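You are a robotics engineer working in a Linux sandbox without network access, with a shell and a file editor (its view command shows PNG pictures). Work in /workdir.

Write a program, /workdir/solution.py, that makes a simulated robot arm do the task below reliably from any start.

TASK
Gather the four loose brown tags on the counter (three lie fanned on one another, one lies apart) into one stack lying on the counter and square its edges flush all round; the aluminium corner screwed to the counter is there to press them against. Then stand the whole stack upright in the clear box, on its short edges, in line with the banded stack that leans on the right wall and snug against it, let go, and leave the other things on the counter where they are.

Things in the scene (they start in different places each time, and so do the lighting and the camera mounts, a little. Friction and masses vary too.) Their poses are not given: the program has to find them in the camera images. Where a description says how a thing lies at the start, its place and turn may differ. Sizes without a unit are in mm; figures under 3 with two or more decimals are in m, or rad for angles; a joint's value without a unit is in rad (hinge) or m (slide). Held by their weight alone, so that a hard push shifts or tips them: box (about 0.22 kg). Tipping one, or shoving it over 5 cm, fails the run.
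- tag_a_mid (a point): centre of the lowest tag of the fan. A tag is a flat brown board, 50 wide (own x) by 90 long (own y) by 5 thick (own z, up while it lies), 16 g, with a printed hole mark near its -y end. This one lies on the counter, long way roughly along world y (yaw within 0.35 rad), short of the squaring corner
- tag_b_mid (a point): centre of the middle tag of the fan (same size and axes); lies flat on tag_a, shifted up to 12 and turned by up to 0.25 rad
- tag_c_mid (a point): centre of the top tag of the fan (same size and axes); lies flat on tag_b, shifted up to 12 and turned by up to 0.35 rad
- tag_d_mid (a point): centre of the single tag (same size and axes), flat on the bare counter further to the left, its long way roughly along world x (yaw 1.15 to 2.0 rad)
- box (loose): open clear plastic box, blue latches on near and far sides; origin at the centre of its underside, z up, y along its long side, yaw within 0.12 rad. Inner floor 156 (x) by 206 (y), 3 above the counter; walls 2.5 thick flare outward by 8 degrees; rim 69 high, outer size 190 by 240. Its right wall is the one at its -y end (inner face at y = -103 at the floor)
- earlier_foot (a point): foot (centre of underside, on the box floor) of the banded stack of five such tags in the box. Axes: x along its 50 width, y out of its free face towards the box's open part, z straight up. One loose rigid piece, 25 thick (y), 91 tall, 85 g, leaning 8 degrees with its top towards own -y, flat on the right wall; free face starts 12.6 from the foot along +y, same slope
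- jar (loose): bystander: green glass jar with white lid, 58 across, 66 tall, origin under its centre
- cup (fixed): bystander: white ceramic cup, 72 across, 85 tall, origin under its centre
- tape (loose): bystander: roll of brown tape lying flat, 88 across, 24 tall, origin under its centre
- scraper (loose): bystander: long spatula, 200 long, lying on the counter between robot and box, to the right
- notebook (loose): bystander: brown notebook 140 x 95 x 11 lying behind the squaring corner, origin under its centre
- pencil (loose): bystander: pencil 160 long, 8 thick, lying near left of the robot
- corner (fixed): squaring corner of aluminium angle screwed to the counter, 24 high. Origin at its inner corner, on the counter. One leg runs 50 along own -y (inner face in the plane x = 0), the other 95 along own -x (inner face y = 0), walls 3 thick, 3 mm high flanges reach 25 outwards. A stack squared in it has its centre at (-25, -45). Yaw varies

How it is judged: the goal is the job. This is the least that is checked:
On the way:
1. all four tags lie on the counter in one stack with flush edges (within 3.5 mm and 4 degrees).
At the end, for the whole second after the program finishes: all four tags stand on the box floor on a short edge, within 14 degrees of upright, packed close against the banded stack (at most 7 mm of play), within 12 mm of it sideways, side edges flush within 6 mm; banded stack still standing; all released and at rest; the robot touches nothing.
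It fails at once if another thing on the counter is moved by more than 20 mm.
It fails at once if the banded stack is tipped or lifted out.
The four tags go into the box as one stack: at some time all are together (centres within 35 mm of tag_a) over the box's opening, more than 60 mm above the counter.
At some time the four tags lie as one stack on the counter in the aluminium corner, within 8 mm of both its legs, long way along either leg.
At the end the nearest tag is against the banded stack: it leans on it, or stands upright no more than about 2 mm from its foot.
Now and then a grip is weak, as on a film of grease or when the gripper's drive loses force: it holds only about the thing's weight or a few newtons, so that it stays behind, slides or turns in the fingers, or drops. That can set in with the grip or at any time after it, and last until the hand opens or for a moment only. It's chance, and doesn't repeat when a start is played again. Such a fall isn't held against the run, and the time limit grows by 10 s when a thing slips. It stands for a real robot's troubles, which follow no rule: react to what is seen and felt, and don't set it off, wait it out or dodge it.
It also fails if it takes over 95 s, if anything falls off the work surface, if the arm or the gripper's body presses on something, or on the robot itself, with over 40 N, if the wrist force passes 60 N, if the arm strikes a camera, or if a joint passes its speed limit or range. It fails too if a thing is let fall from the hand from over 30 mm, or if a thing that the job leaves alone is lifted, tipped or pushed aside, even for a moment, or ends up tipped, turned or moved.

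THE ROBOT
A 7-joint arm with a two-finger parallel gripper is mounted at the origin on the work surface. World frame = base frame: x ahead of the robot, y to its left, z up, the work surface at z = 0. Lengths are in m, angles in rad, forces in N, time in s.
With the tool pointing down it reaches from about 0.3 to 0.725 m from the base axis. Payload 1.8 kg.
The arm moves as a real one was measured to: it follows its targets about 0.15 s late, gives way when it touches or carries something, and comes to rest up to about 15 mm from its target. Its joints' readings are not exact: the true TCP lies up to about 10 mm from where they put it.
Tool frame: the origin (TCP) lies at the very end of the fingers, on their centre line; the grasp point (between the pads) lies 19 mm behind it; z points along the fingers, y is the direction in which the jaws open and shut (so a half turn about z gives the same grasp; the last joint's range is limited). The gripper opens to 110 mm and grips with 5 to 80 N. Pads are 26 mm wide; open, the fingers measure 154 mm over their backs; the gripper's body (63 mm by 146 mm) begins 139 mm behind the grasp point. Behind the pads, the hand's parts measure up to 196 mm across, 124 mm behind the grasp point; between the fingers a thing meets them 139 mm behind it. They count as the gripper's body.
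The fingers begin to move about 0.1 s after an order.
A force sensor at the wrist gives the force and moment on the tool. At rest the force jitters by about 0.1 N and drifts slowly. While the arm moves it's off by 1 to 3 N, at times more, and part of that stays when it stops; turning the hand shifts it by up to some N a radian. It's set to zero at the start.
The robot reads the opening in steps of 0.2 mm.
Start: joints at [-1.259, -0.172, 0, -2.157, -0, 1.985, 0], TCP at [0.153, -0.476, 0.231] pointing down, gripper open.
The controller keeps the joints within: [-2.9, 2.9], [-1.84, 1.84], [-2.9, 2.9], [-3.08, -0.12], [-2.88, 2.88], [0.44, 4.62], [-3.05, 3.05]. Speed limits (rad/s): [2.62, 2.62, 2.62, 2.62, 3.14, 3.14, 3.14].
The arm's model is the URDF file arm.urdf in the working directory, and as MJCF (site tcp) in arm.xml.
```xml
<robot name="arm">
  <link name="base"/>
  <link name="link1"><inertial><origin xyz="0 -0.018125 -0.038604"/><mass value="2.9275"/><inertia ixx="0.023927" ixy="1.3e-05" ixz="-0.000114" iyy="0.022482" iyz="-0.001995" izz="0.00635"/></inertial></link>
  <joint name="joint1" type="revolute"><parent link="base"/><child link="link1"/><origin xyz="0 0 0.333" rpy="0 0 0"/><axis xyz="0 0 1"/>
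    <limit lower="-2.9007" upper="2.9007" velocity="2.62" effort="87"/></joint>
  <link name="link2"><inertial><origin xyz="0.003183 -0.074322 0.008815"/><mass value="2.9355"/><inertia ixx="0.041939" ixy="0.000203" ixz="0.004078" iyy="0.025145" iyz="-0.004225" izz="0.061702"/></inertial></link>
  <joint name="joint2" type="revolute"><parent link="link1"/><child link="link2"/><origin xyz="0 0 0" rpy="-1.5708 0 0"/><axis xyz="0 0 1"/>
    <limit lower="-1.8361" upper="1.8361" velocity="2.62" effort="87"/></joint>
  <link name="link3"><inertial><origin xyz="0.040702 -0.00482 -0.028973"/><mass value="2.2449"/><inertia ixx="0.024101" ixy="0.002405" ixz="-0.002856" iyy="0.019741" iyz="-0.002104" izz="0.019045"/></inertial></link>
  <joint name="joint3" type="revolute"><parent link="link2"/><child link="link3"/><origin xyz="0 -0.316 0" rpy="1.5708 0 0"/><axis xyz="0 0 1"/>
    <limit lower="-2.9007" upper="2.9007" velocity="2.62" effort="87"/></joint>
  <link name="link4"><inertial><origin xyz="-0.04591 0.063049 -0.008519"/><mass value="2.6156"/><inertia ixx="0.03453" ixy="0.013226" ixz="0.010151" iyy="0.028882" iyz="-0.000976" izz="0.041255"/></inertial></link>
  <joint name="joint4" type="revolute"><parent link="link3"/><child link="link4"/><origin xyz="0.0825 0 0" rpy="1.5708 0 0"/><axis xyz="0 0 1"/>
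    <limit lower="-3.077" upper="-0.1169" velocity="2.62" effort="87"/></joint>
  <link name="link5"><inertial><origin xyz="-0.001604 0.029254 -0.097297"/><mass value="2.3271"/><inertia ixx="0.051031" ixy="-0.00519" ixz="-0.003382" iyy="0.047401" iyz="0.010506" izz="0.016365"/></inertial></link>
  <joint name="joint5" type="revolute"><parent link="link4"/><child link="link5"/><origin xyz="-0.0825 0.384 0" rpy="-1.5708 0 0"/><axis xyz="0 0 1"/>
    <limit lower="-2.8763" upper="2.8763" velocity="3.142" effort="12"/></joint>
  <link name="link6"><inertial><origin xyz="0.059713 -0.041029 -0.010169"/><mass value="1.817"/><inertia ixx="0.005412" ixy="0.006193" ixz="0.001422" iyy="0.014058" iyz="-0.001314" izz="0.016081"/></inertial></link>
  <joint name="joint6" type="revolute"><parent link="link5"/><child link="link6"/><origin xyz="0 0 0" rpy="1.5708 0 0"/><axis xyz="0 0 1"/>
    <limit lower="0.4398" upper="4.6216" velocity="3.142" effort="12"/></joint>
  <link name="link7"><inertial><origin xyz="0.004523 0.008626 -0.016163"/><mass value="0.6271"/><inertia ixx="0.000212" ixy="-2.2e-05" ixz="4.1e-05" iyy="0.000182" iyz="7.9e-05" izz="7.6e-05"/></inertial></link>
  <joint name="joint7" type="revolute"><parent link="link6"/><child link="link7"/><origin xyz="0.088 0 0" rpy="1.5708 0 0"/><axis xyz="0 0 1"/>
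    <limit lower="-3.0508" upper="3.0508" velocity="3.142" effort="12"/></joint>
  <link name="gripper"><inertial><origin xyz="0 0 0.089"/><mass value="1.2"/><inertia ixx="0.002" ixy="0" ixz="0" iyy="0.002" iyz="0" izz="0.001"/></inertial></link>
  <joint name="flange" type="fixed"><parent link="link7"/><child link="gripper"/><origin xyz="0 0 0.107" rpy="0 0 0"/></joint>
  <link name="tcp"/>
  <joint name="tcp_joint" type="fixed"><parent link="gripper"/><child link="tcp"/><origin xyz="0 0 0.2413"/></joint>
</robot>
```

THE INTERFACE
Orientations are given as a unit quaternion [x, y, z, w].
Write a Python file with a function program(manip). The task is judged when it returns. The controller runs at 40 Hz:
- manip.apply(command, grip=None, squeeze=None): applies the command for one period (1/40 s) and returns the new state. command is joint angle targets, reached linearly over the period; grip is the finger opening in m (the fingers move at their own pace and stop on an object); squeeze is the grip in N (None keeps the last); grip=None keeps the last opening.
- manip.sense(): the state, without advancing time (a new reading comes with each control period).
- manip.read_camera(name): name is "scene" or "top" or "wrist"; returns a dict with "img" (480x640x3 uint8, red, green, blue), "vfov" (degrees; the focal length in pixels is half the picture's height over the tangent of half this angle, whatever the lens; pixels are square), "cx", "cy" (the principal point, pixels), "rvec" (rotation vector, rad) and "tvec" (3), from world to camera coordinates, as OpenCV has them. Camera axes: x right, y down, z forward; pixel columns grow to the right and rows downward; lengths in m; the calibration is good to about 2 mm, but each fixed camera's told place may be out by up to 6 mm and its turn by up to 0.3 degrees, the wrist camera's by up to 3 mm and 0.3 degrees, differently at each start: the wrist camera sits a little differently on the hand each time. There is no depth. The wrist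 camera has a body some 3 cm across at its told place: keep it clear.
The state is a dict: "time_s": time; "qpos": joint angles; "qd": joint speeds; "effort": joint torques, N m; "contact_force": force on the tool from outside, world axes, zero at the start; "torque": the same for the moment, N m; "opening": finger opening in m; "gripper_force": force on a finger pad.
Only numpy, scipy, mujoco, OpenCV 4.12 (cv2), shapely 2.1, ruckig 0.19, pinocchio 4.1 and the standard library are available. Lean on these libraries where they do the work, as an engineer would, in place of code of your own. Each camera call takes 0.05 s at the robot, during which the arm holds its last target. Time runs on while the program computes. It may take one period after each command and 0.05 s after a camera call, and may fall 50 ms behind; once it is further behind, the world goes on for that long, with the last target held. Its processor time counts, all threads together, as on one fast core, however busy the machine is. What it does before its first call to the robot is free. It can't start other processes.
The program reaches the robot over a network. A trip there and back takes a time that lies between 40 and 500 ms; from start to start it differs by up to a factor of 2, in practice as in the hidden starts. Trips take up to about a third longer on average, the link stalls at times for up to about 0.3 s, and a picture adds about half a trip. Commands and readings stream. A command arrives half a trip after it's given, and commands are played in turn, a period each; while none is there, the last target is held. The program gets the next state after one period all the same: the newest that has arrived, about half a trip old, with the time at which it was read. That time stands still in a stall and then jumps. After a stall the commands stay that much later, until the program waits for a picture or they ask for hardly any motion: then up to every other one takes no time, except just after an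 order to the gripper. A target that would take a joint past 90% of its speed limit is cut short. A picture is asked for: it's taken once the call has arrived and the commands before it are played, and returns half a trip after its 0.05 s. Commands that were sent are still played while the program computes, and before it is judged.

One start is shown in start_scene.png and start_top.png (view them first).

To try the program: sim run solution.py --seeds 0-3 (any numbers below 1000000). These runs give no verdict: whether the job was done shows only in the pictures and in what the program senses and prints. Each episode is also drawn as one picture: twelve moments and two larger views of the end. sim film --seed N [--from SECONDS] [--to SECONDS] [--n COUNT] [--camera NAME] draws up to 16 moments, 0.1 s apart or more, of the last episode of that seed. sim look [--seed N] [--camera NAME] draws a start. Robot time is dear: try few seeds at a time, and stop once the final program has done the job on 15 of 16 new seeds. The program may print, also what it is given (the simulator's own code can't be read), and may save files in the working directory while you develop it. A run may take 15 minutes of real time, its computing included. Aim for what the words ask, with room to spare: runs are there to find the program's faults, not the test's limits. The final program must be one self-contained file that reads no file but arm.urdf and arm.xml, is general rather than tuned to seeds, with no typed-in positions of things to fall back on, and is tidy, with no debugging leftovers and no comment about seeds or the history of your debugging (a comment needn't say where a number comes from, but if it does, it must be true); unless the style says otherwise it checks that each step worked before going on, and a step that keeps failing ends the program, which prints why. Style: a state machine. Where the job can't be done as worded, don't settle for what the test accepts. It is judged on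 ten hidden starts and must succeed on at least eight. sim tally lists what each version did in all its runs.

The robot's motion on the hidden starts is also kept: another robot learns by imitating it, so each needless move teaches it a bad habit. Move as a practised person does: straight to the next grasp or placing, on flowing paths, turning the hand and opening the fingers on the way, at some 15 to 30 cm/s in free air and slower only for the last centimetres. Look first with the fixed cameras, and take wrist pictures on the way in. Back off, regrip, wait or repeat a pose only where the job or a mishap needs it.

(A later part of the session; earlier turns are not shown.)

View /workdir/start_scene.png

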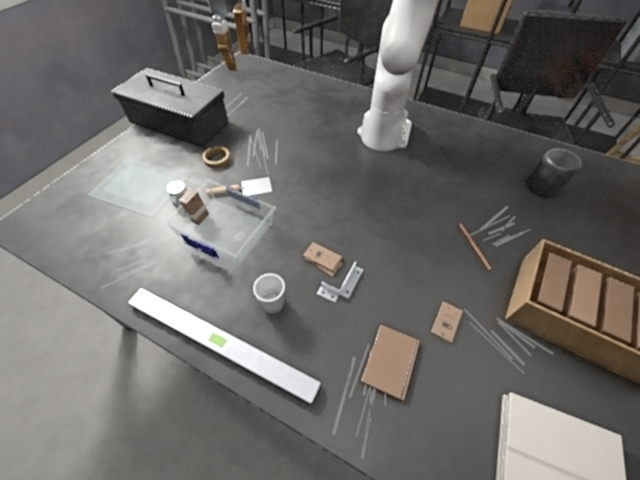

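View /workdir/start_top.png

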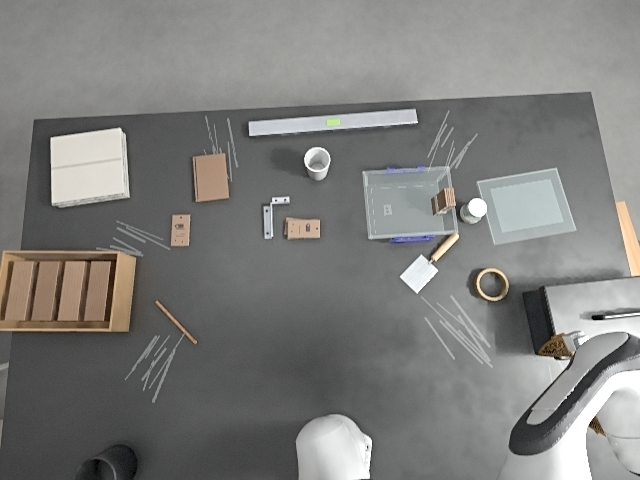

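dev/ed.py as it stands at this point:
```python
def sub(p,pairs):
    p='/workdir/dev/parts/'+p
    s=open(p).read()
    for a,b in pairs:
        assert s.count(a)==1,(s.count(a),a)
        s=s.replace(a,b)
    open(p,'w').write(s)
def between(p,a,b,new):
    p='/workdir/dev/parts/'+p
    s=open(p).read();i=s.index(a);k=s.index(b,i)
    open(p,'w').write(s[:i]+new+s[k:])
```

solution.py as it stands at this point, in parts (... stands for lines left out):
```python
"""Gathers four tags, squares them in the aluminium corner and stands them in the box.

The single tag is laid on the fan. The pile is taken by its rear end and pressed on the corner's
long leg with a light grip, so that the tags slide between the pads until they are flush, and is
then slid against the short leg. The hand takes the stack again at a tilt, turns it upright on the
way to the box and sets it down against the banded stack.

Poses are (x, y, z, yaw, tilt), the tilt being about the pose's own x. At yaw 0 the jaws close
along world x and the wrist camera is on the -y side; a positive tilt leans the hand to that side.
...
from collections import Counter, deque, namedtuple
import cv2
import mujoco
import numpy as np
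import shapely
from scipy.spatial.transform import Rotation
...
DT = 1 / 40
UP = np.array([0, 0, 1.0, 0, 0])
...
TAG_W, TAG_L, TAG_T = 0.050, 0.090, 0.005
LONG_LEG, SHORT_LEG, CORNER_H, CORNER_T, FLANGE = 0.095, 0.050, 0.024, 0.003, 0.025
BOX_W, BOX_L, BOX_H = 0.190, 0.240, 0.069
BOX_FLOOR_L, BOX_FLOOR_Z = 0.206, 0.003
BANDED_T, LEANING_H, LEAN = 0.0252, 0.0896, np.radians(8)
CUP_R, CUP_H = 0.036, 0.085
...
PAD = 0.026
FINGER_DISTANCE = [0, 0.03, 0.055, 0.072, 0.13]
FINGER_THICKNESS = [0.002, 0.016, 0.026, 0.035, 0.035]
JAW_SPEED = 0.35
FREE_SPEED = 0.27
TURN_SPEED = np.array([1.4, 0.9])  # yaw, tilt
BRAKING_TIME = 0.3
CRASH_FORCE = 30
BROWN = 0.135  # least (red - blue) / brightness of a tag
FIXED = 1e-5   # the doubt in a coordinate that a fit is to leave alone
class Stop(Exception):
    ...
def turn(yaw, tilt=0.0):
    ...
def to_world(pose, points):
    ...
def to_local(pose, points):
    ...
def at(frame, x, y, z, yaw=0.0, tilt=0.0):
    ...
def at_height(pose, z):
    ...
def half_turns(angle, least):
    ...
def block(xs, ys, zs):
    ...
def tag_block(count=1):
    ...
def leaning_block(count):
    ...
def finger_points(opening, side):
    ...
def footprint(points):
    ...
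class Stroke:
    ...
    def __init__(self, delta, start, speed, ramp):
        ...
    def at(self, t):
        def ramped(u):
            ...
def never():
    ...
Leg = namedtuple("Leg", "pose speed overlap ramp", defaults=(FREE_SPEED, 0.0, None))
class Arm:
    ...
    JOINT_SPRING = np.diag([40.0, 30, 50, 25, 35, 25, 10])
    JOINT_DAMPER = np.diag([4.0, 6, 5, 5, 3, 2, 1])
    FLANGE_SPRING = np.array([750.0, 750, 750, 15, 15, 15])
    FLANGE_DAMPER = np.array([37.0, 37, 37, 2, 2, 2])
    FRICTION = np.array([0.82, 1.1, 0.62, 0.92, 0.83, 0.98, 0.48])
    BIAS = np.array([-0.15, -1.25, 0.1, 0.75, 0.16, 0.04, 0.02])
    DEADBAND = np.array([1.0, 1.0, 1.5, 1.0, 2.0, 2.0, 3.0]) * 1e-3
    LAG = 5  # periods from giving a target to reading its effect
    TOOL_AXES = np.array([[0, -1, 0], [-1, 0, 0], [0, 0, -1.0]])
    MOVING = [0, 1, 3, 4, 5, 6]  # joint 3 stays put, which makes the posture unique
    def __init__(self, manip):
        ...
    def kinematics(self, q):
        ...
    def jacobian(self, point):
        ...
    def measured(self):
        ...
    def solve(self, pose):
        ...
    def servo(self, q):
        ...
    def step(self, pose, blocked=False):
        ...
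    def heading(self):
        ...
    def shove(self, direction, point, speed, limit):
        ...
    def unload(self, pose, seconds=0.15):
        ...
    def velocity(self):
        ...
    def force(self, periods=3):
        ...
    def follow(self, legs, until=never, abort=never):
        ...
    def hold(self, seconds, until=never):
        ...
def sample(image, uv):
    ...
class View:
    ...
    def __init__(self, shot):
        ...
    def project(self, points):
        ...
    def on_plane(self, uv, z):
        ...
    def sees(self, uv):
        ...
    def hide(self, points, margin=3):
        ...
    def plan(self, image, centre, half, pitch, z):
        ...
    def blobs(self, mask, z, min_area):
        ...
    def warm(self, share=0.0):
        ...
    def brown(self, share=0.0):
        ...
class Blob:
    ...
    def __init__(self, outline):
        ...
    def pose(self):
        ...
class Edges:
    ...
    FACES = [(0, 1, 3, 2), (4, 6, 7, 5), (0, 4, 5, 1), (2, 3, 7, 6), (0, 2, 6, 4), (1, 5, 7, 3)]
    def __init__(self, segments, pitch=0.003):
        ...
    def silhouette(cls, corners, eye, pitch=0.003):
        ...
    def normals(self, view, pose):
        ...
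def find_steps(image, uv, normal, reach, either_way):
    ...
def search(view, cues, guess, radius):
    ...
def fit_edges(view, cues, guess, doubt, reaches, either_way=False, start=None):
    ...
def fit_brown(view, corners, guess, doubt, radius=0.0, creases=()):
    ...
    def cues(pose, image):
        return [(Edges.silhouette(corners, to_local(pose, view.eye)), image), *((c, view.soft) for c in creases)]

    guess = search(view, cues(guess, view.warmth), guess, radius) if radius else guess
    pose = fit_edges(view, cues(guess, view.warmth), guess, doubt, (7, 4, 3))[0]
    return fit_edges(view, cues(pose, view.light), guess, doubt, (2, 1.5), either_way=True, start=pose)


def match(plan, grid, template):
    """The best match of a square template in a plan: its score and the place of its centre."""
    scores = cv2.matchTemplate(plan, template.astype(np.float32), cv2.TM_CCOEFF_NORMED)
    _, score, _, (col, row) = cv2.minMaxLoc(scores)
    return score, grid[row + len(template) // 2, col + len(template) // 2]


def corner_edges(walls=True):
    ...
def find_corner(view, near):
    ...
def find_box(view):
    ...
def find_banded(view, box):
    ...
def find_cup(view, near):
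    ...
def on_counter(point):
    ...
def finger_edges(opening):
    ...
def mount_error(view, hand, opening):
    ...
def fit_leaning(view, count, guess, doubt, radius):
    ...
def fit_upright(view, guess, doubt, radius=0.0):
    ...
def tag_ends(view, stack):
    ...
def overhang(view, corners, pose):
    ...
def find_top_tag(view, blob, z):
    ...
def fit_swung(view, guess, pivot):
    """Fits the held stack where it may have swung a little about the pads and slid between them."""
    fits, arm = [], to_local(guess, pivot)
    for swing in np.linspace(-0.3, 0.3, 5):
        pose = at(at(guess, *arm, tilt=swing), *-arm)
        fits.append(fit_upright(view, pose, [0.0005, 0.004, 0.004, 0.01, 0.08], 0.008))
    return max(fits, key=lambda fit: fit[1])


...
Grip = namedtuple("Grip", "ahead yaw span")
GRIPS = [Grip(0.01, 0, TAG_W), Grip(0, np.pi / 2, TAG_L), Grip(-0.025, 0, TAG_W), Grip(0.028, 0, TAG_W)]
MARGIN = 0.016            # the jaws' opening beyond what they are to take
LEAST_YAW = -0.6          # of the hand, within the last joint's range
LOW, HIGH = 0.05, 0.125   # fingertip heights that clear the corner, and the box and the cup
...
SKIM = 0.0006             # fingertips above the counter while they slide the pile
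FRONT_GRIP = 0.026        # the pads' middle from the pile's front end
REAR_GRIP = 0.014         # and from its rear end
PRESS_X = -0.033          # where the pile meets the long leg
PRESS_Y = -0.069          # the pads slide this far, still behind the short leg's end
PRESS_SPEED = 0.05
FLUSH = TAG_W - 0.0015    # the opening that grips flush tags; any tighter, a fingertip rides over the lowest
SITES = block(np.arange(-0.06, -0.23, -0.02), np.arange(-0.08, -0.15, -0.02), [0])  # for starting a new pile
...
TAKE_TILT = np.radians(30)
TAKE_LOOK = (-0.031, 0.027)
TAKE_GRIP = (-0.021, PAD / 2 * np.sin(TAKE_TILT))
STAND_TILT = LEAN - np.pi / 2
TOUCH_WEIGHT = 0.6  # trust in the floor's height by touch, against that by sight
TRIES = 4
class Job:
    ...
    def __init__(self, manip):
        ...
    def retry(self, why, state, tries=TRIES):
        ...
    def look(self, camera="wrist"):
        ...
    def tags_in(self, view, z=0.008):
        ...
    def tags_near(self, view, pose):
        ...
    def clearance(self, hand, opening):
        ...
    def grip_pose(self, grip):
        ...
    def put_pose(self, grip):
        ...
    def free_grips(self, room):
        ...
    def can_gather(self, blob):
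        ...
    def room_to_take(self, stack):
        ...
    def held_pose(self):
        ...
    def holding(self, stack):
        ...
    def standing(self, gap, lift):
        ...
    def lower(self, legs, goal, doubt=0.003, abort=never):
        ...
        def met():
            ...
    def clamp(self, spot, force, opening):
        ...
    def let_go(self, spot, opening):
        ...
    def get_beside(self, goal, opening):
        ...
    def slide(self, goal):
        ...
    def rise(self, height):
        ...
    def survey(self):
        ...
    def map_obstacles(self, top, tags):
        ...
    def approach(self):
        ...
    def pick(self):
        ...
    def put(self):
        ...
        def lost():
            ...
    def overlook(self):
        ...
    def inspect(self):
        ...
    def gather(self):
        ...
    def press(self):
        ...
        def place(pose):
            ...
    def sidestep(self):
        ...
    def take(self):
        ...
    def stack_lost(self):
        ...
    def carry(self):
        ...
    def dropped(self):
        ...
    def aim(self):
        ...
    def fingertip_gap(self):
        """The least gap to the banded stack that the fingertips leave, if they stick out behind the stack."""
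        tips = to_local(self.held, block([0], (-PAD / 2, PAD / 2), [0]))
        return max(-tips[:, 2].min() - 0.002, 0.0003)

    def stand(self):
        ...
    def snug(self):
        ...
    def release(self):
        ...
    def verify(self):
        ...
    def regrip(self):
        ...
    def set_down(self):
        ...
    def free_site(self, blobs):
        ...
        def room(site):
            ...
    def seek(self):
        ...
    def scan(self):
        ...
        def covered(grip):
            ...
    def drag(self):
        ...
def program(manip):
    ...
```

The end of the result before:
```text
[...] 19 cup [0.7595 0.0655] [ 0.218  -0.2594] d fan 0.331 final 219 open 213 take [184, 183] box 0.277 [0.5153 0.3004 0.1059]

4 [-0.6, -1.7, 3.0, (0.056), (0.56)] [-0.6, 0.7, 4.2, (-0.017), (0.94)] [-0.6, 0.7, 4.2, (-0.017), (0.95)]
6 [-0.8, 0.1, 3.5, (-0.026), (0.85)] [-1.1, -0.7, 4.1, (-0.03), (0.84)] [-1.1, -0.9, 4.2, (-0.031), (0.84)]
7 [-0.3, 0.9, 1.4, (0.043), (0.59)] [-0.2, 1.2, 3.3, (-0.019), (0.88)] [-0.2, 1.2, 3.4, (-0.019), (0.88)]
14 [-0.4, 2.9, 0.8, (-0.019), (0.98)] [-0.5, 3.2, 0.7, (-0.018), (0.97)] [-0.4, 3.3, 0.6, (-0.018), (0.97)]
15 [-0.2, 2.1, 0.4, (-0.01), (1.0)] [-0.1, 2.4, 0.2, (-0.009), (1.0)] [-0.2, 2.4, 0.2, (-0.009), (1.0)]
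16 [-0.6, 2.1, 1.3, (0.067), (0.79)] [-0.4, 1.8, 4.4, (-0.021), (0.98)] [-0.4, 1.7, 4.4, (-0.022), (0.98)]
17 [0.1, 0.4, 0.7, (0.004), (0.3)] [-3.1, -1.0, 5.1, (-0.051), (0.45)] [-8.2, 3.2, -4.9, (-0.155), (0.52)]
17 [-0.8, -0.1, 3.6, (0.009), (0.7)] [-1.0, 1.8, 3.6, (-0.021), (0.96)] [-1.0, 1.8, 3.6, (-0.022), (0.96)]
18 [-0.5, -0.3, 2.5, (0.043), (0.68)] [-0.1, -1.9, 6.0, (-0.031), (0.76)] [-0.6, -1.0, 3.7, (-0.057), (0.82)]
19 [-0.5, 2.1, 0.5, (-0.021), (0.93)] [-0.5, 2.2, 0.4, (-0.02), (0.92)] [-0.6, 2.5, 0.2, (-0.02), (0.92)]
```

```bash
cd /workdir; sed -i 's/return max(-tips\[:, 2\].min() - 0.002, 0.0003)/return max(-tips[:, 2].min() - 0.003, -0.0003)/' dev/parts/4_task.py; cat dev/parts/*.py | grep -v "#dbg" > solution.py; awk 'length>120{print FILENAME":"FNR": "length}' solution.py; sed -n '/the job$/,$p' solution.py | head -330
```

```bash
cd /workdir; sed -n '/the job$/,$p' solution.py | tail -n +331; python - <<'P'
import ast,re,collections
src=open('/workdir/solution.py').read();t=ast.parse(src)
names=set()
for n in ast.walk(t):
    if isinstance(n,(ast.FunctionDef,ast.ClassDef)): names.add(n.name)
    if isinstance(n,ast.Name) and isinstance(n.ctx,ast.Store): names.add(n.id)
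    if isinstance(n,ast.Attribute) and isinstance(n.ctx,ast.Store): names.add(n.attr)
    if isinstance(n,ast.alias): names.add(n.asname or n.name)
print([n for n in names if len(re.findall(r'\b%s\b'%n,src))<2])
P
```

```text
solution.py:735: 121
solution.py:1035: 128
solution.py:1051: 125
solution.py:1068: 131
solution.py:1092: 124
solution.py:1147: 122
solution.py:1224: 131
solution.py:1235: 128
# ---------------------------------------------------------------- the job

# Ways to take a tag, the best first: how far ahead of its middle, the hand's turn and the width held.
# Holding it a little ahead brings the corner into the wrist camera's view on letting go.
Grip = namedtuple("Grip", "ahead yaw span")
GRIPS = [Grip(0.01, 0, TAG_W), Grip(0, np.pi / 2, TAG_L), Grip(-0.025, 0, TAG_W), Grip(0.028, 0, TAG_W)]
MARGIN = 0.016            # the jaws' opening beyond what they are to take
LEAST_YAW = -0.6          # of the hand, within the last joint's range
LOW, HIGH = 0.05, 0.125   # fingertip heights that clear the corner, and the box and the cup

# Squaring, in the corner's frame.
SKIM = 0.0006             # fingertips above the counter while they slide the pile
FRONT_GRIP = 0.026        # the pads' middle from the pile's front end
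REAR_GRIP = 0.014         # and from its rear end
PRESS_X = -0.033          # where the pile meets the long leg
PRESS_Y = -0.069          # the pads slide this far, still behind the short leg's end
PRESS_SPEED = 0.05
FLUSH = TAG_W - 0.0015    # the opening that grips flush tags; any tighter, a fingertip rides over the lowest
SITES = block(np.arange(-0.06, -0.23, -0.02), np.arange(-0.08, -0.15, -0.02), [0])  # for starting a new pile

# Taking the stack, in its own frame: the hand's tilt, and its (y, z) for looking and for gripping.
TAKE_TILT = np.radians(30)
TAKE_LOOK = (-0.031, 0.027)
TAKE_GRIP = (-0.021, PAD / 2 * np.sin(TAKE_TILT))
STAND_TILT = LEAN - np.pi / 2
TOUCH_WEIGHT = 0.6  # trust in the floor's height by touch, against that by sight

TRIES = 4


class Job:
    """The state machine: each state does one step, checks it and returns the next state."""

    def __init__(self, manip):
        self.manip, self.arm = manip, Arm(manip)
        self.mishaps = Counter()
        self.mount = np.zeros(3)
        self.shift = np.zeros(5)        # from the top camera's world to that of the joint readings
        self.obstacles = []             # footprints and heights, as the top camera saw them
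        self.clutter = []               # the ones of tag colour, as point sets
        self.corner = self.box = self.banded = None
        self.tag = self.grip = None     # the tag to be fetched, and how
        self.pile = self.outline = None  # where the tags are gathered, and the blob they make
        self.pressed = False            # whether the pile has just been pressed into the corner
        self.held = None                # the stack's pose in the hand
        self.sight = None               # from the wrist camera to the banded stack's top
        self.scattered = False          # whether a mishap has left tags in unknown places

    def retry(self, why, state, tries=TRIES):
        self.mishaps[why] += 1
        if self.mishaps[why] > tries:
            raise Stop(f"{why}, {self.mishaps[why]} times")
        print(f"{why}; going on with '{state.__name__}'")
        return state

    # ---- looking

    def look(self, camera="wrist"):
        """A picture in the world of the joint readings, with the fingers masked."""
        view = View(self.manip.read_camera(camera))
        self.arm.state = self.manip.sense()
        hand = self.arm.measured()
        view.eye += turn(*hand[3:]) @ self.mount if camera == "wrist" else self.shift[:3]
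        for side in (-1, 1):
            fingers = to_world(hand, finger_points(self.arm.state["opening"], side))
            view.hide(fingers, 3 if camera == "wrist" else 8)
        return view

    def tags_in(self, view, z=0.008):
        """The brown blobs in a picture that belong to the four tags."""
        for points in self.clutter:
            view.hide(points + self.shift[:3], 5)
        blobs = view.blobs(view.brown(0.52), self.corner[2] + z, 0.0015)
        return [b for b in blobs if on_counter(b.centre) and b.width > 0.03 and b.area < 0.025]

    def tags_near(self, view, pose):
        near = [b for b in self.tags_in(view) if np.linalg.norm(b.centre - pose[:2]) < 0.08]
        return min(near, key=lambda b: np.linalg.norm(b.centre - pose[:2]), default=None)

    # ---- planning

    def clearance(self, hand, opening):
        """The fingers' least distance from the obstacles that reach up to them."""
        points = to_world(hand, np.vstack([finger_points(opening, side) for side in (-1, 1)])) - self.shift[:3]
        return min(shape.distance(shapely.MultiPoint(points[points[:, 2] < max(height, points[:, 2].min()) + 0.005, :2]))
                   for shape, height in self.obstacles)

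    def grip_pose(self, grip):
        pose = at(self.tag, 0, grip.ahead, 0, grip.yaw)
        pose[3] = half_turns(pose[3], LEAST_YAW)
        return pose

    def put_pose(self, grip):
        return at(self.pile, 0, grip.ahead, 3 * TAG_T, grip.yaw)

    def free_grips(self, room):
        """The grips with room for the fingers beside the tag to be fetched, and over the pile."""
        return [g for g in GRIPS if self.clearance(self.grip_pose(g), g.span + MARGIN) > room
                and self.clearance(self.put_pose(g), g.span + MARGIN) > 0.002]

    def can_gather(self, blob):
        """Whether the blob is a pile that can be slid into the corner from where it lies."""
        x, y, _ = to_local(self.corner, blob.outline).T
        return (blob.width < 0.098 and 0.08 < blob.length < 0.14 and abs(blob.yaw - self.corner[3]) < 0.65
                and x.min() > -0.27 and y.min() > -0.21 and y.max() < 0.02
                and x.max() < 0.02 and x[y > -SHORT_LEG].max(initial=-1) < 0.008)

    def room_to_take(self, stack):
        return all(self.clearance(at(stack, 0, *place, tilt=TAKE_TILT), TAG_W + MARGIN) > 0.005
                   for place in (TAKE_LOOK, TAKE_GRIP))

    def held_pose(self):
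        return at(self.arm.measured(), *self.held)

    def holding(self, stack):
        """The hand pose that puts the held stack at the given pose."""
        angles = stack[3:] - self.held[3:]
        return np.array([*(stack[:3] - turn(*angles) @ self.held[:3]), *angles])

    def standing(self, gap, lift):
        """The hand pose that holds the stack upright, `gap` from the banded one and `lift` above the floor."""
        foot = at(self.banded, 0, BANDED_T / 2 + gap - lift * np.tan(LEAN), lift, tilt=STAND_TILT)
        return self.holding(at(foot, 0, -TAG_L / 2, 0))

    # ---- skills

    def lower(self, legs, goal, doubt=0.003, abort=never):
        """Goes through the legs and down to `goal`, slowly within `doubt` of its height, until it meets something.

        Returns the pose at which it did, or None if it met nothing, met it too early or was aborted.
        """
        arm = self.arm
        idle = arm.force(8)[2]

        def met():
            nonlocal idle
            rise = arm.force(2)[2] - idle
            if np.linalg.norm((arm.pose - goal)[:2]) < 0.005 and arm.pose[2] < goal[2] + doubt:
                return rise > 2.8 and arm.velocity()[2] > -0.008
            if rise < 4:
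                idle = arm.force(16)[2]
            return rise > 10

        down = [Leg(goal + (doubt + 0.004) * UP, 0.14, 0.45), Leg(goal - (doubt + 0.008) * UP, 0.018, 0.4, 0.25)]
        stopped = arm.follow(legs + down, met, abort) or arm.hold(0.4, met)
        z = arm.measured()[2]
        if abort():
            return None
        if stopped and z < goal[2] + doubt + 0.003:
            return at_height(goal, z)
        arm.unload(at_height(arm.pose, z))
        return None

    def clamp(self, spot, force, opening):
        """Stops pressing down and closes the jaws."""
        arm = self.arm
        travel = arm.state["opening"] - opening
        arm.opening, arm.squeeze = opening, force
        arm.unload(spot)
        arm.hold(0.05 + travel / JAW_SPEED)

    def let_go(self, spot, opening):
        self.arm.opening = opening
        self.arm.unload(spot)
        self.arm.hold(0.1)

    def get_beside(self, goal, opening):
        """Brings the fingertips to skim the counter at `goal`; returns their pose, or None if they don't get down."""
        arm = self.arm
        arm.opening = opening
        level = Leg(at_height(goal, arm.pose[2]), 0.12)
        if arm.pose[2] > goal[2] + 0.005:
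            spot = self.lower([level], goal, 0.002)
            if spot is None:
                return None
            self.corner[2] = self.pile[2] = spot[2]
        elif np.linalg.norm((goal - arm.pose)[:2]) > 0.005:
            arm.follow([level])
        return at_height(arm.pose, self.pile[2] + SKIM)

    def slide(self, goal):
        """Slides the gripped pile over the counter and lets go."""
        self.arm.follow([Leg(goal, 0.1)])
        self.let_go(goal, TAG_W + MARGIN)

    def rise(self, height):
        """The leg that takes the hand straight up to at least the given height."""
        return Leg(at_height(self.arm.pose, max(self.arm.pose[2], height)), 0.18)

    # ---- states: gathering

    def survey(self):
        """Finds everything with the top camera, and the wrist camera's mount from the fingers it sees."""
        top, wrist = View(self.manip.read_camera("top")), View(self.manip.read_camera("wrist"))
        mount = mount_error(wrist, self.arm.measured(), self.arm.state["opening"])
        self.box = find_box(top)
        self.banded = None if self.box is None else find_banded(top, self.box)
        if mount is None or self.banded is None:
            return self.retry("the fingers, the box or the banded stack can't be made out", self.survey)
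        blobs = top.blobs(top.brown(), TAG_T, 0.0008)
        tags = [b for b in blobs if 0.0035 < b.area < 0.009 and 0.04 < b.width < 0.1 and b.length < 0.135
                and on_counter(b.centre) and b.centre[1] > self.box[1]]
        tags.sort(key=lambda b: b.centre[1])
        self.corner = find_corner(top, tags[0].centre) if len(tags) == 2 else None
        if self.corner is None:
            return self.retry("the fan, the single tag or the corner can't be made out", self.survey)
        self.mount = mount
        self.pile = Blob(top.on_plane(top.project(tags[0].outline), 0.012)).pose()
        self.tag = fit_brown(top, tag_block(), tags[1].pose(), [0.004, 0.004, FIXED, 0.1, FIXED])[0]
        self.tag[3] = half_turns(self.tag[3], LEAST_YAW)
        self.map_obstacles(top, tags)
        return self.approach

    def map_obstacles(self, top, tags):
        rim = footprint(to_world(self.box, block((-BOX_W / 2, BOX_W / 2), (-BOX_L / 2, BOX_L / 2), [0])))
        self.clutter = [to_world(self.banded, leaning_block(5))]
        self.obstacles = [(rim.difference(rim.buffer(-0.007)), BOX_H), (footprint(self.clutter[0]), LEANING_H)]
        for xs, ys in (((-LONG_LEG, 0), (0, FLANGE)), ((0, FLANGE), (-SHORT_LEG + 0.004, 0))):
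            self.obstacles.append((footprint(to_world(self.corner, block(xs, ys, [0]))), CORNER_H))
        cup = find_cup(top, to_world(self.corner, [0.08, -0.12, 0]))
        if cup is not None:
            self.obstacles.append((shapely.Point(cup[:2]).buffer(CUP_R), CUP_H))
        for points in (self.clutter[0], *(tag.outline for tag in tags)):
            top.hide(points)
        for blob in top.blobs(cv2.morphologyEx(top.warm(), cv2.MORPH_CLOSE, np.ones((3, 3))), TAG_T, 0.0003):
            if blob.centre[0] > 0.2 and np.linalg.norm(blob.centre) < 0.95:
                height = 0.13 if blob.area > 0.025 else 0.02
                self.obstacles.append((footprint(blob.outline), height))
                self.clutter.append(np.vstack([blob.outline, blob.outline + [0, 0, height]]))

    def approach(self):
        """Goes over the single tag and takes a closer look."""
        arm = self.arm
        self.grip = next(iter(self.free_grips(0.012) or self.free_grips(0.002)), GRIPS[0])
        hover = self.grip_pose(self.grip) + LOW * UP
        arm.opening = self.grip.span + MARGIN
        arm.follow([Leg(hover + 0.085 * UP), Leg(hover, 0.12, 1.15)])
        tag, support = fit_brown(self.look(), tag_block(), self.tag, [0.004, 0.004, 0.005, 0.1, FIXED], 0.022)
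        if support < 0.6:
            return self.retry("the single tag is not where it was seen", self.seek)
        self.shift, self.tag = tag - self.tag, tag
        self.pile, self.corner, self.box, self.banded = (
            pose + self.shift for pose in (self.pile, self.corner, self.box, self.banded))
        return self.pick

    def pick(self):
        """Takes a tag, with the fingertips on whatever it lies on."""
        goal = self.grip_pose(self.grip)
        if self.scattered:
            spot = self.lower([Leg(at_height(goal, self.arm.pose[2]))], goal + 0.007 * UP, 0.011)
        else:
            spot = self.lower([], goal)
        if spot is None:
            return self.retry("the fingers did not get down beside the tag", self.seek)
        if not self.scattered:
            self.pile[2] = self.corner[2] = spot[2]
        self.clamp(spot + 0.0003 * UP, 15, self.grip.span - 0.02)
        return self.put

    def put(self):
        """Lays the tag on the pile."""
        arm, grip = self.arm, self.grip
        height, doubt = (HIGH, 0.012) if self.scattered else (LOW + 0.007, 0.003)

        def lost():
            return arm.state["opening"] < grip.span - 0.009

        goal = self.put_pose(grip)
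        spot = self.lower([self.rise(height), Leg(at_height(goal, height), overlap=0.55)], goal, doubt, lost)
        if lost():
            return self.retry("the tag slipped out of the fingers", self.seek)
        if spot is None:
            return self.retry("the tag did not come to rest on the pile", self.set_down)
        self.let_go(spot + 0.001 * UP, min(grip.span + 0.03, 0.104))
        if self.scattered:
            return self.seek
        return self.inspect if grip is GRIPS[0] else self.overlook

    def overlook(self):
        """Goes to where the wrist camera sees the pile and the corner."""
        hover = at(self.pile, 0, 0, 0.042)
        hover[3] = self.corner[3]
        legs = [self.rise(hover[2])]
        if self.arm.pose[2] > LOW:
            legs.append(Leg(at_height(hover, legs[0].pose[2]), overlap=0.25))
        self.arm.opening = 0.1
        self.arm.follow(legs + [Leg(hover, 0.2, 0.3)])
        return self.inspect

    # ---- states: squaring

    def inspect(self):
        """Measures the corner and the pile, and tells whether that is a flush stack in the corner."""
        view = self.look()
        cues = [(corner_edges(), view.light)]
        guess = self.corner if self.outline else search(view, cues, self.corner, 0.01)
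        corner, support = fit_edges(view, cues, guess, [0.003, 0.003, 0.0005, 0.03, FIXED], (5, 3, 2))
        if support > 0.5:
            self.shift, self.corner = self.shift + corner - self.corner, corner
        elif not self.outline:
            return self.retry("the corner is not in view", self.overlook)
        outline, pressed, self.pressed = self.tags_near(view, self.pile), self.pressed, False
        if not outline or not self.can_gather(outline):
            return self.retry("the tags do not lie in one pile", self.seek)
        self.outline, self.pile = outline, at_height(outline.pose(), self.corner[2])
        squared = at(self.corner, -TAG_W / 2, -TAG_L / 2, 0)
        if np.linalg.norm((self.pile - squared)[:2]) < 0.012:
            stack, support = fit_brown(view, tag_block(4), squared, [0.003, 0.003, 0.001, 0.03, FIXED], 0.006)
            gap = -to_local(squared, stack[:3])[:2].min()
            view.hide(to_world(self.corner, block((-LONG_LEG, 0), [0], (0, CORNER_H))), 1)  # it mirrors the stack
            if support > 0.6 and gap < 0.0045 and overhang(view, tag_block(4), stack) < 0.002:
                self.pile = at_height(stack, self.corner[2])
                return self.take if self.room_to_take(self.pile) else self.sidestep
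        if not pressed:
            return self.gather
        why = "the stack is not four flush tags in the corner"
        return self.retry(why, self.seek if self.mishaps[why] % 2 else self.gather)

    def gather(self):
        """Pats the pile's sides together at its front end, and closes the jaws round its rear end."""
        arm = self.arm
        y = to_local(self.pile, self.outline.outline)[:, 1]
        front, rear = at(self.pile, 0, y.max() - FRONT_GRIP, 0), at(self.pile, 0, y.min() + REAR_GRIP, 0)
        wide = min(self.outline.width + 0.013, 0.11)
        room = self.clearance(front, wide) > 0.002
        spot = self.get_beside(front if room else rear, wide)
        if spot is None:
            return self.retry("the fingers did not get down beside the pile", self.overlook)
        self.clamp(spot, 20, FLUSH)
        if not room:
```

```text
            self.slide(at(self.corner, -0.07, -0.105, SKIM))
            self.pile = at(self.corner, -0.07, -0.075, 0)
            return self.retry("the pile lay too close to something to be patted", self.inspect)
        self.let_go(spot, wide)
        arm.follow([Leg(at_height(rear, spot[2]), 0.15, ramp=0.25)])
        self.clamp(arm.pose, 20, FLUSH)
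        return self.press

    def press(self):
        """Slides the pile to the long leg, lets the pads stroke along it there, and slides it to the short leg."""
        arm, corner = self.arm, self.corner

        def place(pose):
            return to_local(corner, pose[:3])

        touch = max(REAR_GRIP - self.outline.length, place(arm.pose)[1])
        near = max(touch - 0.008, place(arm.pose)[1])
        lanes = np.arange(PRESS_X, -0.07, -0.003)
        x = next((x for x in lanes if self.clearance(at(corner, x, near, 0), TAG_W) > 0.004), lanes[-1])
        arm.follow([Leg(at(corner, x, near, SKIM), 0.1), Leg(at(corner, x, touch + 0.04, SKIM), PRESS_SPEED, 0.3, 0.3)],
                   lambda: place(arm.pose)[1] > touch + 0.002 and abs(place(arm.pose)[0] - x) < 1e-3)
        arm.squeeze = 5
        arm.shove(turn(corner[3])[:, 1], to_world(corner, [x, PRESS_Y, 0]), PRESS_SPEED, 18)
        y = min(PRESS_Y, place(arm.measured())[1] + 0.005)
        arm.unload(at(corner, x, y + 0.002, SKIM), 0.1)
        x, y = -TAG_W / 2, min(y, place(arm.measured())[1] + 0.001)
        arm.squeeze = 20
        arm.follow([Leg(at(corner, x + 0.006, y + 0.002, SKIM + 0.001), 0.06, ramp=0.2)])
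        arm.hold(0.4, lambda: place(arm.measured())[0] > x - 0.003)
        self.let_go(at(corner, x, y, SKIM), TAG_W + MARGIN)
        self.pile, self.pressed = at(corner, x, -TAG_L / 2, 0), True
        return self.inspect

    def sidestep(self):
        """Draws the stack along the long leg, to where the tilted hand has room beside the cup."""
        places = (at(self.pile, -x, -0.001, 0) for x in np.arange(0.008, 0.08, 0.003))
        place = next(filter(self.room_to_take, places), None)
        if place is None:
            raise Stop("there is no room to take the stack")
        spot = self.get_beside(at(self.pile, 0, PRESS_Y + TAG_L / 2, 0), TAG_W + MARGIN)
        if spot is None:
            return self.retry("the fingers did not get down beside the pile", self.overlook)
        self.clamp(spot, 20, FLUSH)
        self.slide(spot + place - self.pile)
        self.pile = place
        return self.take

    # ---- states: into the box

    def take(self):
        """Takes the stack by its rear end with the hand tilted."""
        arm = self.arm
        arm.opening = TAG_W + MARGIN
        arm.follow([Leg(at(self.pile, 0, *TAKE_LOOK, tilt=TAKE_TILT), 0.15)])
        stack, support = fit_brown(self.look(), tag_block(4), self.pile - 0.004 * UP, [0.004, 0.004, 0.001, 0.03, FIXED], 0.014)
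        if support < 0.5:
            return self.retry("the stack is not as it was left", self.overlook)
        spot = self.lower([], at(stack, 0, *TAKE_GRIP, tilt=TAKE_TILT), 0.004)
        if spot is None:
            return self.retry("the fingers did not get down beside the stack", self.overlook)
        self.clamp(spot + 0.001 * UP, 30, TAG_W - 0.012)
        self.held = np.array([0, *to_local(arm.pose, stack[:3])[1:], 0, -TAKE_TILT])
        return self.carry

    def stack_lost(self):
        return self.arm.state["opening"] < TAG_W - 0.008

    def carry(self):
        """Lifts the stack out of the corner and turns it upright on the way into the box."""
        lift = self.arm.pose + np.r_[turn(self.corner[3]) @ [-0.008, -0.008, 0.14], 0, 0]
        legs = [Leg(lift, 0.2), Leg(self.standing(0.095, 0.095), overlap=0.75), Leg(self.standing(0.082, 0.035), 0.15, 0.55)]
        if self.arm.follow(legs, abort=self.stack_lost):
            return self.dropped()
        return self.aim

    def dropped(self):
        return self.retry("the stack slipped out of the fingers", self.seek)

    def aim(self):
        """Measures how the stack sits in the fingers and where the banded stack stands."""
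        arm = self.arm
        view = self.look()
        if self.stack_lost():
            return self.dropped()
        hand, guess = arm.measured(), self.held_pose()
        stack, support = fit_upright(view, guess, [0.0005, 0.0015, 0.0015, 0.01, 0.02])
        if support < 0.75:
            stack, support = max([(stack, support), fit_swung(view, guess, to_world(hand, [0, 0, 0.008]))], key=lambda fit: fit[1])
        if support < 0.68 or tag_ends(view, stack).min() < 0.65:
            return self.retry("the stack has turned or come apart in the fingers", self.set_down)
        self.held = np.array([*to_local(hand, stack[:3]), 0, stack[4] - hand[4]])
        view.hide(to_world(stack, tag_block(4)), 2)
        banded, support = fit_leaning(view, 5, self.banded, [0.004, 0.004, 0.004, 0.03, FIXED], 0.02)
        if support < 0.5:
            arm.follow([Leg(self.standing(0.085, 0.015), 0.15)])
            return self.retry("the banded stack can't be made out", self.aim, 2)
        self.banded, self.sight = banded, to_world(banded, [0, 0, LEANING_H]) - view.eye
        return self.stand

    def fingertip_gap(self):
        """The least gap to the banded stack that the fingertips leave, if they stick out behind the stack."""
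        tips = to_local(self.held, block([0], (-PAD / 2, PAD / 2), [0]))
        return max(-tips[:, 2].min() - 0.003, -0.0003)

    def stand(self):
        """Sets the stack on the floor just short of the banded one, whose distance the floor's height then settles."""
        gap = self.fingertip_gap() + 0.004
        goal = self.standing(gap, 0)
        spot = self.lower([Leg(self.standing(gap, 0.014), 0.15)], goal, 0.004, self.stack_lost)
        if spot is None:
            down = self.stack_lost() or self.arm.pose[2] < goal[2] + 0.02
            return self.retry("the stack did not meet the box's floor as expected", self.release if down else self.set_down)
        self.banded[:3] += TOUCH_WEIGHT * self.sight * (spot[2] - goal[2]) / self.sight[2]
        self.arm.unload(spot, 0.1)
        return self.snug

    def snug(self):
        self.arm.follow([Leg(self.standing(self.fingertip_gap(), 0.0008), 0.03, ramp=0.15)])
        return self.release

    def release(self):
        arm = self.arm
        arm.opening, arm.squeeze = TAG_W + 0.02, 5
        if not arm.hold(1.5, lambda: arm.state["opening"] > TAG_W + 0.006):
            arm.squeeze = 30
            arm.hold(0.5)
        tilt = STAND_TILT + TAKE_TILT
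        arm.follow([Leg(at(self.banded, 0, 0.045, 0.12, tilt=tilt), 0.15)])
        return self.verify

    def verify(self):
        """Checks that four tags lean on the banded stack, in line with it."""
        view, fits = self.look(), []
        for gap in np.arange(0, 0.03, 0.005):
            guess = at(self.banded, 0, (BANDED_T + 4 * TAG_T) / 2 + gap, 0, tilt=gap / TAG_L)
            fits.append(fit_leaning(view, 4, guess, [0.003, 0.003, 0.001, 0.03, 0.03], 0.004 + gap / 3))
            if fits[-1][1] > 0.85:
                break
        stack, support = max(fits, key=lambda fit: fit[1])
        if support < 0.6:
            return self.retry("the tags do not stand in the box", self.seek)
        view.hide(to_world(stack, leaning_block(4)), 2)
        guess = at_height(self.banded, stack[2])
        banded = fit_leaning(view, 5, guess, [0.002, 0.002, FIXED, 0.01, FIXED], 0.003)[0]
        foot, top = to_local(banded, to_world(stack, leaning_block(4)[:2])) - leaning_block(5)[2:4]
        if top[1] < -0.0035:
            raise Stop("a tag is missing from the stack in the box")
        if max(foot[1], top[1]) < 0.0045 and abs(foot[0]) < 0.006:
            return None
        self.banded = banded
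        self.pile = at(at(stack, 0, -2 * TAG_T, 0, tilt=STAND_TILT), 0, -TAG_L / 2, 0)
        return self.retry("the stack is not snug against the banded one", self.regrip)

    # ---- states: after a mishap

    def regrip(self):
        """Takes the standing stack again and lifts it just off the floor."""
        arm = self.arm
        spot = at(self.pile, 0, TAKE_GRIP[0], TAKE_GRIP[1] + 0.0005, tilt=TAKE_TILT)
        arm.follow([Leg(at(spot, 0, 0, 0.03), 0.12), Leg(spot, 0.06, 0.3)])
        self.clamp(spot, 30, TAG_W - 0.012)
        self.held = np.array([*to_local(spot, self.pile[:3]), 0, -TAKE_TILT])
        arm.follow([Leg(spot + 0.003 * UP, 0.03)])
        return self.snug

    def set_down(self):
        """Lays whatever is in the fingers on a free place, drawing back on the way down so that hanging tags lie flat."""
        arm = self.arm
        arm.follow([self.rise(0.17)])
        self.pile = self.free_site([b for camera in ("top", "scene") for b in self.tags_in(self.look(camera))])
        tilt = TAKE_TILT if abs(arm.pose[4]) > 0.1 else 0
        back = TAKE_GRIP[0] if tilt else 0
        over, low, goal = (at(self.pile, 0, back + y, z, tilt=tilt) for y, z in ((0.055, 0.09), (0, 0.035), (0, 0.018)))
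        arm.squeeze = 15
        legs = [Leg(at_height(over, arm.pose[2])), Leg(over, 0.15, 0.5), Leg(low, 0.07, 0.3)]
        spot = self.lower(legs, goal, 0.013, self.stack_lost)
        self.let_go(arm.pose if spot is None else spot + 0.001 * UP, min(arm.state["opening"] + 0.025, 0.11))
        return self.seek

    def free_site(self, blobs):
        """The place nearest the corner that leaves room for the fingers."""
        def room(site):
            place = footprint(to_world(site, tag_block()))
            return min(0.02, self.clearance(at(site, 0, -TAG_L / 2, 0), 0.08) + 0.012,
                       *(place.distance(footprint(b.outline)) for b in blobs))

        site = max((at(self.corner, *point) for point in SITES), key=room)
        if room(site) < 0.013:
            raise Stop("there is no free place for a new pile")
        return site

    def seek(self):
        """Lifts the hand out of the way and looks for the tags with all cameras."""
        arm = self.arm
        self.mishaps["looks"] += 1
        if self.mishaps["looks"] > 3 * TRIES:
            raise Stop("the tags can't be brought together")
        up = self.rise(0.16)
        arm.follow([up, Leg(up.pose * [1, 1, 1, 1, 0], overlap=0.4)])
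        arm.opening, arm.squeeze, self.scattered = 0.11, 30, True
        arm.hold(1, lambda: arm.state["opening"] > 0.1)
        blobs = []
        for camera in ("wrist", "top", "scene"):
            for blob in self.tags_in(self.look(camera)):
                same = [b for b in blobs if footprint(b.outline).contains(shapely.Point(blob.centre))
                        or np.linalg.norm(b.centre - blob.centre) < 0.035]
                if all(b.area < min(blob.area, 0.9 * TAG_W * TAG_L) for b in same):
                    blobs = [b for b in blobs if b not in same] + [blob]
        piles = [b for b in blobs if self.can_gather(b)
                 and (len(blobs) == 1 or to_local(self.corner, b.pose()[:3])[1] < -TAG_L / 2 - 0.012)]
        pile = min(piles, key=lambda b: np.linalg.norm(b.centre - self.pile[:2]), default=None)
        strays = [b for b in blobs if b is not pile]
        if pile is None and not strays:
            raise Stop("the tags are nowhere to be seen")
        if pile is None:
            self.pile = self.free_site(strays)
        elif np.linalg.norm(pile.centre - self.pile[:2]) > 0.025:
            self.pile = at_height(pile.pose(), self.corner[2])
        if not strays:
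            return self.overlook
        self.tag = min(strays, key=lambda b: np.linalg.norm(b.centre - arm.pose[:2])).pose()
        return self.scan

    def scan(self):
        """Goes over stray tags, and chooses the one on top and a way to take it."""
        arm = self.arm
        arm.follow([Leg(np.array([*self.tag[:2], HIGH, arm.pose[3], 0]))])
        view = self.look()
        heap = self.tags_near(view, self.tag)
        if heap is None:
            return self.retry("a stray tag is not where it was seen", self.seek)
        self.tag = at_height(find_top_tag(view, heap, self.corner[2] + 0.01), self.corner[2])
        self.tag[3] = half_turns(self.tag[3], LEAST_YAW)
        shape = shapely.Polygon(heap.outline[:, :2]).buffer(0)

        def covered(grip):
            tips = [footprint(to_world(self.grip_pose(grip), block((x - 0.003, x + 0.003), (-PAD / 2, PAD / 2), [0])))
                    for x in (-(grip.span + MARGIN) / 2, (grip.span + MARGIN) / 2)]
            return sum(shape.intersects(tip) for tip in tips)

        grips = sorted(self.free_grips(0.001), key=covered)
        if not grips:
            return self.retry("a stray tag lies too close to something to be taken", self.drag)
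        failures = self.mishaps["the tag slipped out of the fingers"] + self.mishaps["the fingers did not get down beside the tag"]
        self.grip = grips[max(failures - 1, 0) % len(grips)]
        arm.opening = self.grip.span + MARGIN
        return self.pick

    def drag(self):
        """Draws a tag into the open with the closed fingers pressed on it."""
        arm = self.arm
        spots = [self.grip_pose(Grip(y, yaw, 0)) for y in (0, -0.02, 0.02) for yaw in (0, np.pi / 2)]
        goal = max(spots, key=lambda spot: min(self.clearance(spot, 0.01), 0.008))
        moves = [0.035 * np.array([np.cos(a), np.sin(a), 0, 0, 0]) for a in np.arange(0, 2 * np.pi, np.pi / 6)]
        move = max(moves, key=lambda m: self.clearance(at_height(goal + m, goal[2]), 0.01) + self.clearance(goal + m / 2, 0.01))
        arm.opening = 0.01
        spot = self.lower([Leg(at_height(goal, arm.pose[2]))], goal + 0.018 * UP, 0.016)
        if spot is not None:
            arm.unload(spot - 0.001 * UP)
            arm.follow([Leg(arm.pose + move, 0.05)])
        return self.seek


def program(manip):
    state = Job(manip).survey
    try:
        while state:
            state = state()
    except Stop as why:
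        print("Stopped:", why)
['program']
```

```bash
cd /workdir/dev; python - <<'P'
from ed import *
T='4_task.py'
between('1_head.py','The single tag is laid on the fan.','Poses are','''The single tag is laid on the fan. The jaws pat the pile's sides together, take it by its rear end
and press it on the corner's long leg with a light grip, so that the tags slide between the pads
until they are flush, and then slide it against the short leg. The hand takes the stack again at a
tilt, turns it upright on the way to the box and sets it down against the banded stack. Tags that
slip are found again and fetched back to a pile near the corner.

''')
sub(T,[
('# the opening that grips flush tags; any tighter, a fingertip rides over the lowest','# the opening that grips flush tags firmly, and limits the squeeze on fanned ones'),
('''    def tags_in(self, view, z=0.008):''','''    def tags_in(self, view):'''),
('self.corner[2] + z, 0.0015)','self.corner[2] + 0.008, 0.0015)'),
('''        return min(shape.distance(shapely.MultiPoint(points[points[:, 2] < max(height, points[:, 2].min()) + 0.005, :2]))
''','''        z = points[:, 2]
        return min(shape.distance(shapely.MultiPoint(points[z < max(height, z.min()) + 0.005, :2]))
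'''),
('''        self.grip = next(iter(self.free_grips(0.012) or self.free_grips(0.002)), GRIPS[0])
''','''        grips = self.free_grips(0.012) or self.free_grips(0.002)
        if not grips:
            return self.retry("the single tag lies too close to something", self.seek)
        self.grip = grips[0]
'''),
('''        stack, support = fit_brown(self.look(), tag_block(4), self.pile - 0.004 * UP, [0.004, 0.004, 0.001, 0.03, FIXED], 0.014)
''','''        guess = self.pile - TILT_DROP * UP
        stack, support = fit_brown(self.look(), tag_block(4), guess, [0.004, 0.004, 0.001, 0.03, FIXED], 0.014)
'''),
('STAND_TILT = LEAN - np.pi / 2\nTOUCH_WEIGHT = 0.6  #','TILT_DROP = 0.004         # how much lower the joint readings put the counter at that tilt\nSTAND_TILT = LEAN - np.pi / 2\nTOUCH_WEIGHT = 0.6        #'),
('''        legs = [Leg(lift, 0.2), Leg(self.standing(0.095, 0.095), overlap=0.75), Leg(self.standing(0.082, 0.035), 0.15, 0.55)]
        if self.arm.follow(legs, abort''','''        over, hover = self.standing(0.095, 0.095), self.standing(0.082, 0.035)
        if self.arm.follow([Leg(lift, 0.2), Leg(over, overlap=0.75), Leg(hover, 0.15, 0.55)], abort'''),
('''            stack, support = max([(stack, support), fit_swung(view, guess, to_world(hand, [0, 0, 0.008]))], key=lambda fit: fit[1])
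''','''            stack, support = best_fit([(stack, support), fit_swung(view, guess, to_world(hand, [0, 0, 0.008]))])
'''),
('stack, support = max(fits, key=lambda fit: fit[1])','stack, support = best_fit(fits)'),
('''            return self.retry("the stack did not meet the box's floor as expected", self.release if down else self.set_down)''',
'''            return self.retry("the box's floor was not felt where expected", self.release if down else self.set_down)'''),
('''    def snug(self):
''','''    def snug(self):
        """Closes the last gap to the banded stack."""
'''),
('''    def release(self):
        arm = self.arm
''','''    def release(self):
        """Opens the jaws gently, and lifts the hand clear to where its camera sees both stacks."""
        arm = self.arm
'''),
('''        if not arm.hold(1.5, lambda: arm.state["opening"] > TAG_W + 0.006):
            arm.squeeze = 30
            arm.hold(0.5)
        tilt = STAND_TILT + TAKE_TILT
        arm.follow([Leg(at(self.banded, 0, 0.045, 0.12, tilt=tilt), 0.15)])''','''        if not arm.hold(1.5, lambda: arm.state["opening"] > TAG_W + 0.006):
            return self.retry("the jaws have not opened", self.release)
        arm.follow([Leg(at(self.banded, 0, 0.045, 0.12, tilt=STAND_TILT + TAKE_TILT), 0.15)])'''),
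('''abs(foot[0]) < 0.006:
            return None''','''abs(foot[0]) < 0.006:
            print(f"Done: the stack's foot is {foot[1] * 1000:.1f} mm from the banded one "
                  f"and {abs(foot[0]) * 1000:.1f} mm out of line.")
            return None'''),
('"""Lays whatever is in the fingers on a free place, drawing back on the way down so that hanging tags lie flat."""','"""Lays what is in the fingers on a free place, drawing back on the way down so that hanging tags lie flat."""'),
('''        failures = self.mishaps["the tag slipped out of the fingers"] + self.mishaps["the fingers did not get down beside the tag"]
''','''        failures = self.mishaps[TAG_SLIPPED] + self.mishaps[TAG_MISSED]
'''),
('self.retry("the tag slipped out of the fingers"','self.retry(TAG_SLIPPED'),
('self.retry("the fingers did not get down beside the tag"','self.retry(TAG_MISSED'),
('TRIES = 4\n','''TRIES = 4
TAG_SLIPPED = "the tag slipped out of the fingers"
TAG_MISSED = "the fingers did not get down beside the tag"
'''),
('key=lambda m: self.clearance(at_height(goal + m, goal[2]), 0.01) + self.clearance','key=lambda m: self.clearance(goal + m, 0.01) + self.clearance'),
('''        self.pile = self.outline = None  # where the tags are gathered, and the blob they make
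''','''        self.pile = None                # where the tags are gathered
        self.outline = None             # the blob they made there when last inspected
'''),
('''    def map_obstacles(self, top, tags):
''','''    def map_obstacles(self, top, tags):
        """Notes what the fingers must keep clear of, and what is not to be taken for a tag."""
'''),
])
sub('3_vision.py',[('''    return max(fits, key=lambda fit: fit[1])''','''    return best_fit(fits)'''),
('''def match(plan''','''def best_fit(fits):
    return max(fits, key=lambda fit: fit[1])


def match(plan''')])
# move the site search to the planning section
s=open('parts/4_task.py').read();i=s.index('    def free_site');k=s.index('    def seek');blk=s[i:k];s=s[:i]+s[k:]
s=s.replace('    def room_to_take',blk+'    def room_to_take')
i=s.index('    def fingertip_gap');k=s.index('    def stand(');blk=s[i:k];s=s[:i]+s[k:]
s=s.replace('    # ---- skills',blk+'    # ---- skills')
i=s.index('    def stack_lost');k=s.index('    def carry');blk=s[i:k];s=s[:i]+s[k:]
s=s.replace('    def held_pose',blk+'    def held_pose')
open('parts/4_task.py','w').write(s)
P
cd ..; cat dev/parts/*.py | grep -v "#dbg" > solution.py; awk 'length>120{print FILENAME":"FNR": "length}' solution.py; python -c "import ast;ast.parse(open('solution.py').read())"; wc -l solution.py; md5sum solution.py; sim run solution.py --seeds 100-103
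```

```text
1267 solution.py
c16279f0a21c802305ad42c2bd53fcee  solution.py
seed 100: ran (27.47 s)
  peaks (forces smoothed over 0.04 s; joint_speed as a share of its limit): {'wrist_N': 12.31, 'joint_speed': 0.53}
  printed:
    Done: the stack's foot is -0.2 mm from the banded one and 3.4 mm out of line.
seed 101: ran (24.3 s, 0.06 s of it while the program computed)
  peaks (forces smoothed over 0.04 s; joint_speed as a share of its limit): {'wrist_N': 10.36, 'joint_speed': 0.44}
  printed:
    Done: the stack's foot is 0.5 mm from the banded one and 2.9 mm out of line.
seed 102: ran (2.54 s)
  peaks (forces smoothed over 0.04 s; joint_speed as a share of its limit): {'wrist_N': 0.06, 'joint_speed': 0.0}
  printed:
    the fingers, the box or the banded stack can't be made out; going on with 'survey'
    the fingers, the box or the banded stack can't be made out; going on with 'survey'
    the fingers, the box or the banded stack can't be made out; going on with 'survey'
    the fingers, the box or the banded stack can't be made out; going on with 'survey'
    Stopped: the fingers, the box or the banded stack can't be made out, 5 times
seed 103: ran (24.29 s)
  peaks (forces smoothed over 0.04 s; joint_speed as a share of its limit): {'wrist_N': 7.8, 'joint_speed': 0.45}
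  printed:
    Done: the stack's foot is -1.1 mm from the banded one and 2.6 mm out of line.
seed 100 drawn, picture: /workdir/pics/film_64_100.png
seed 101 drawn, picture: /workdir/pics/film_64_101.png
seed 103 drawn, picture: /workdir/pics/film_64_103.png
4 run
```

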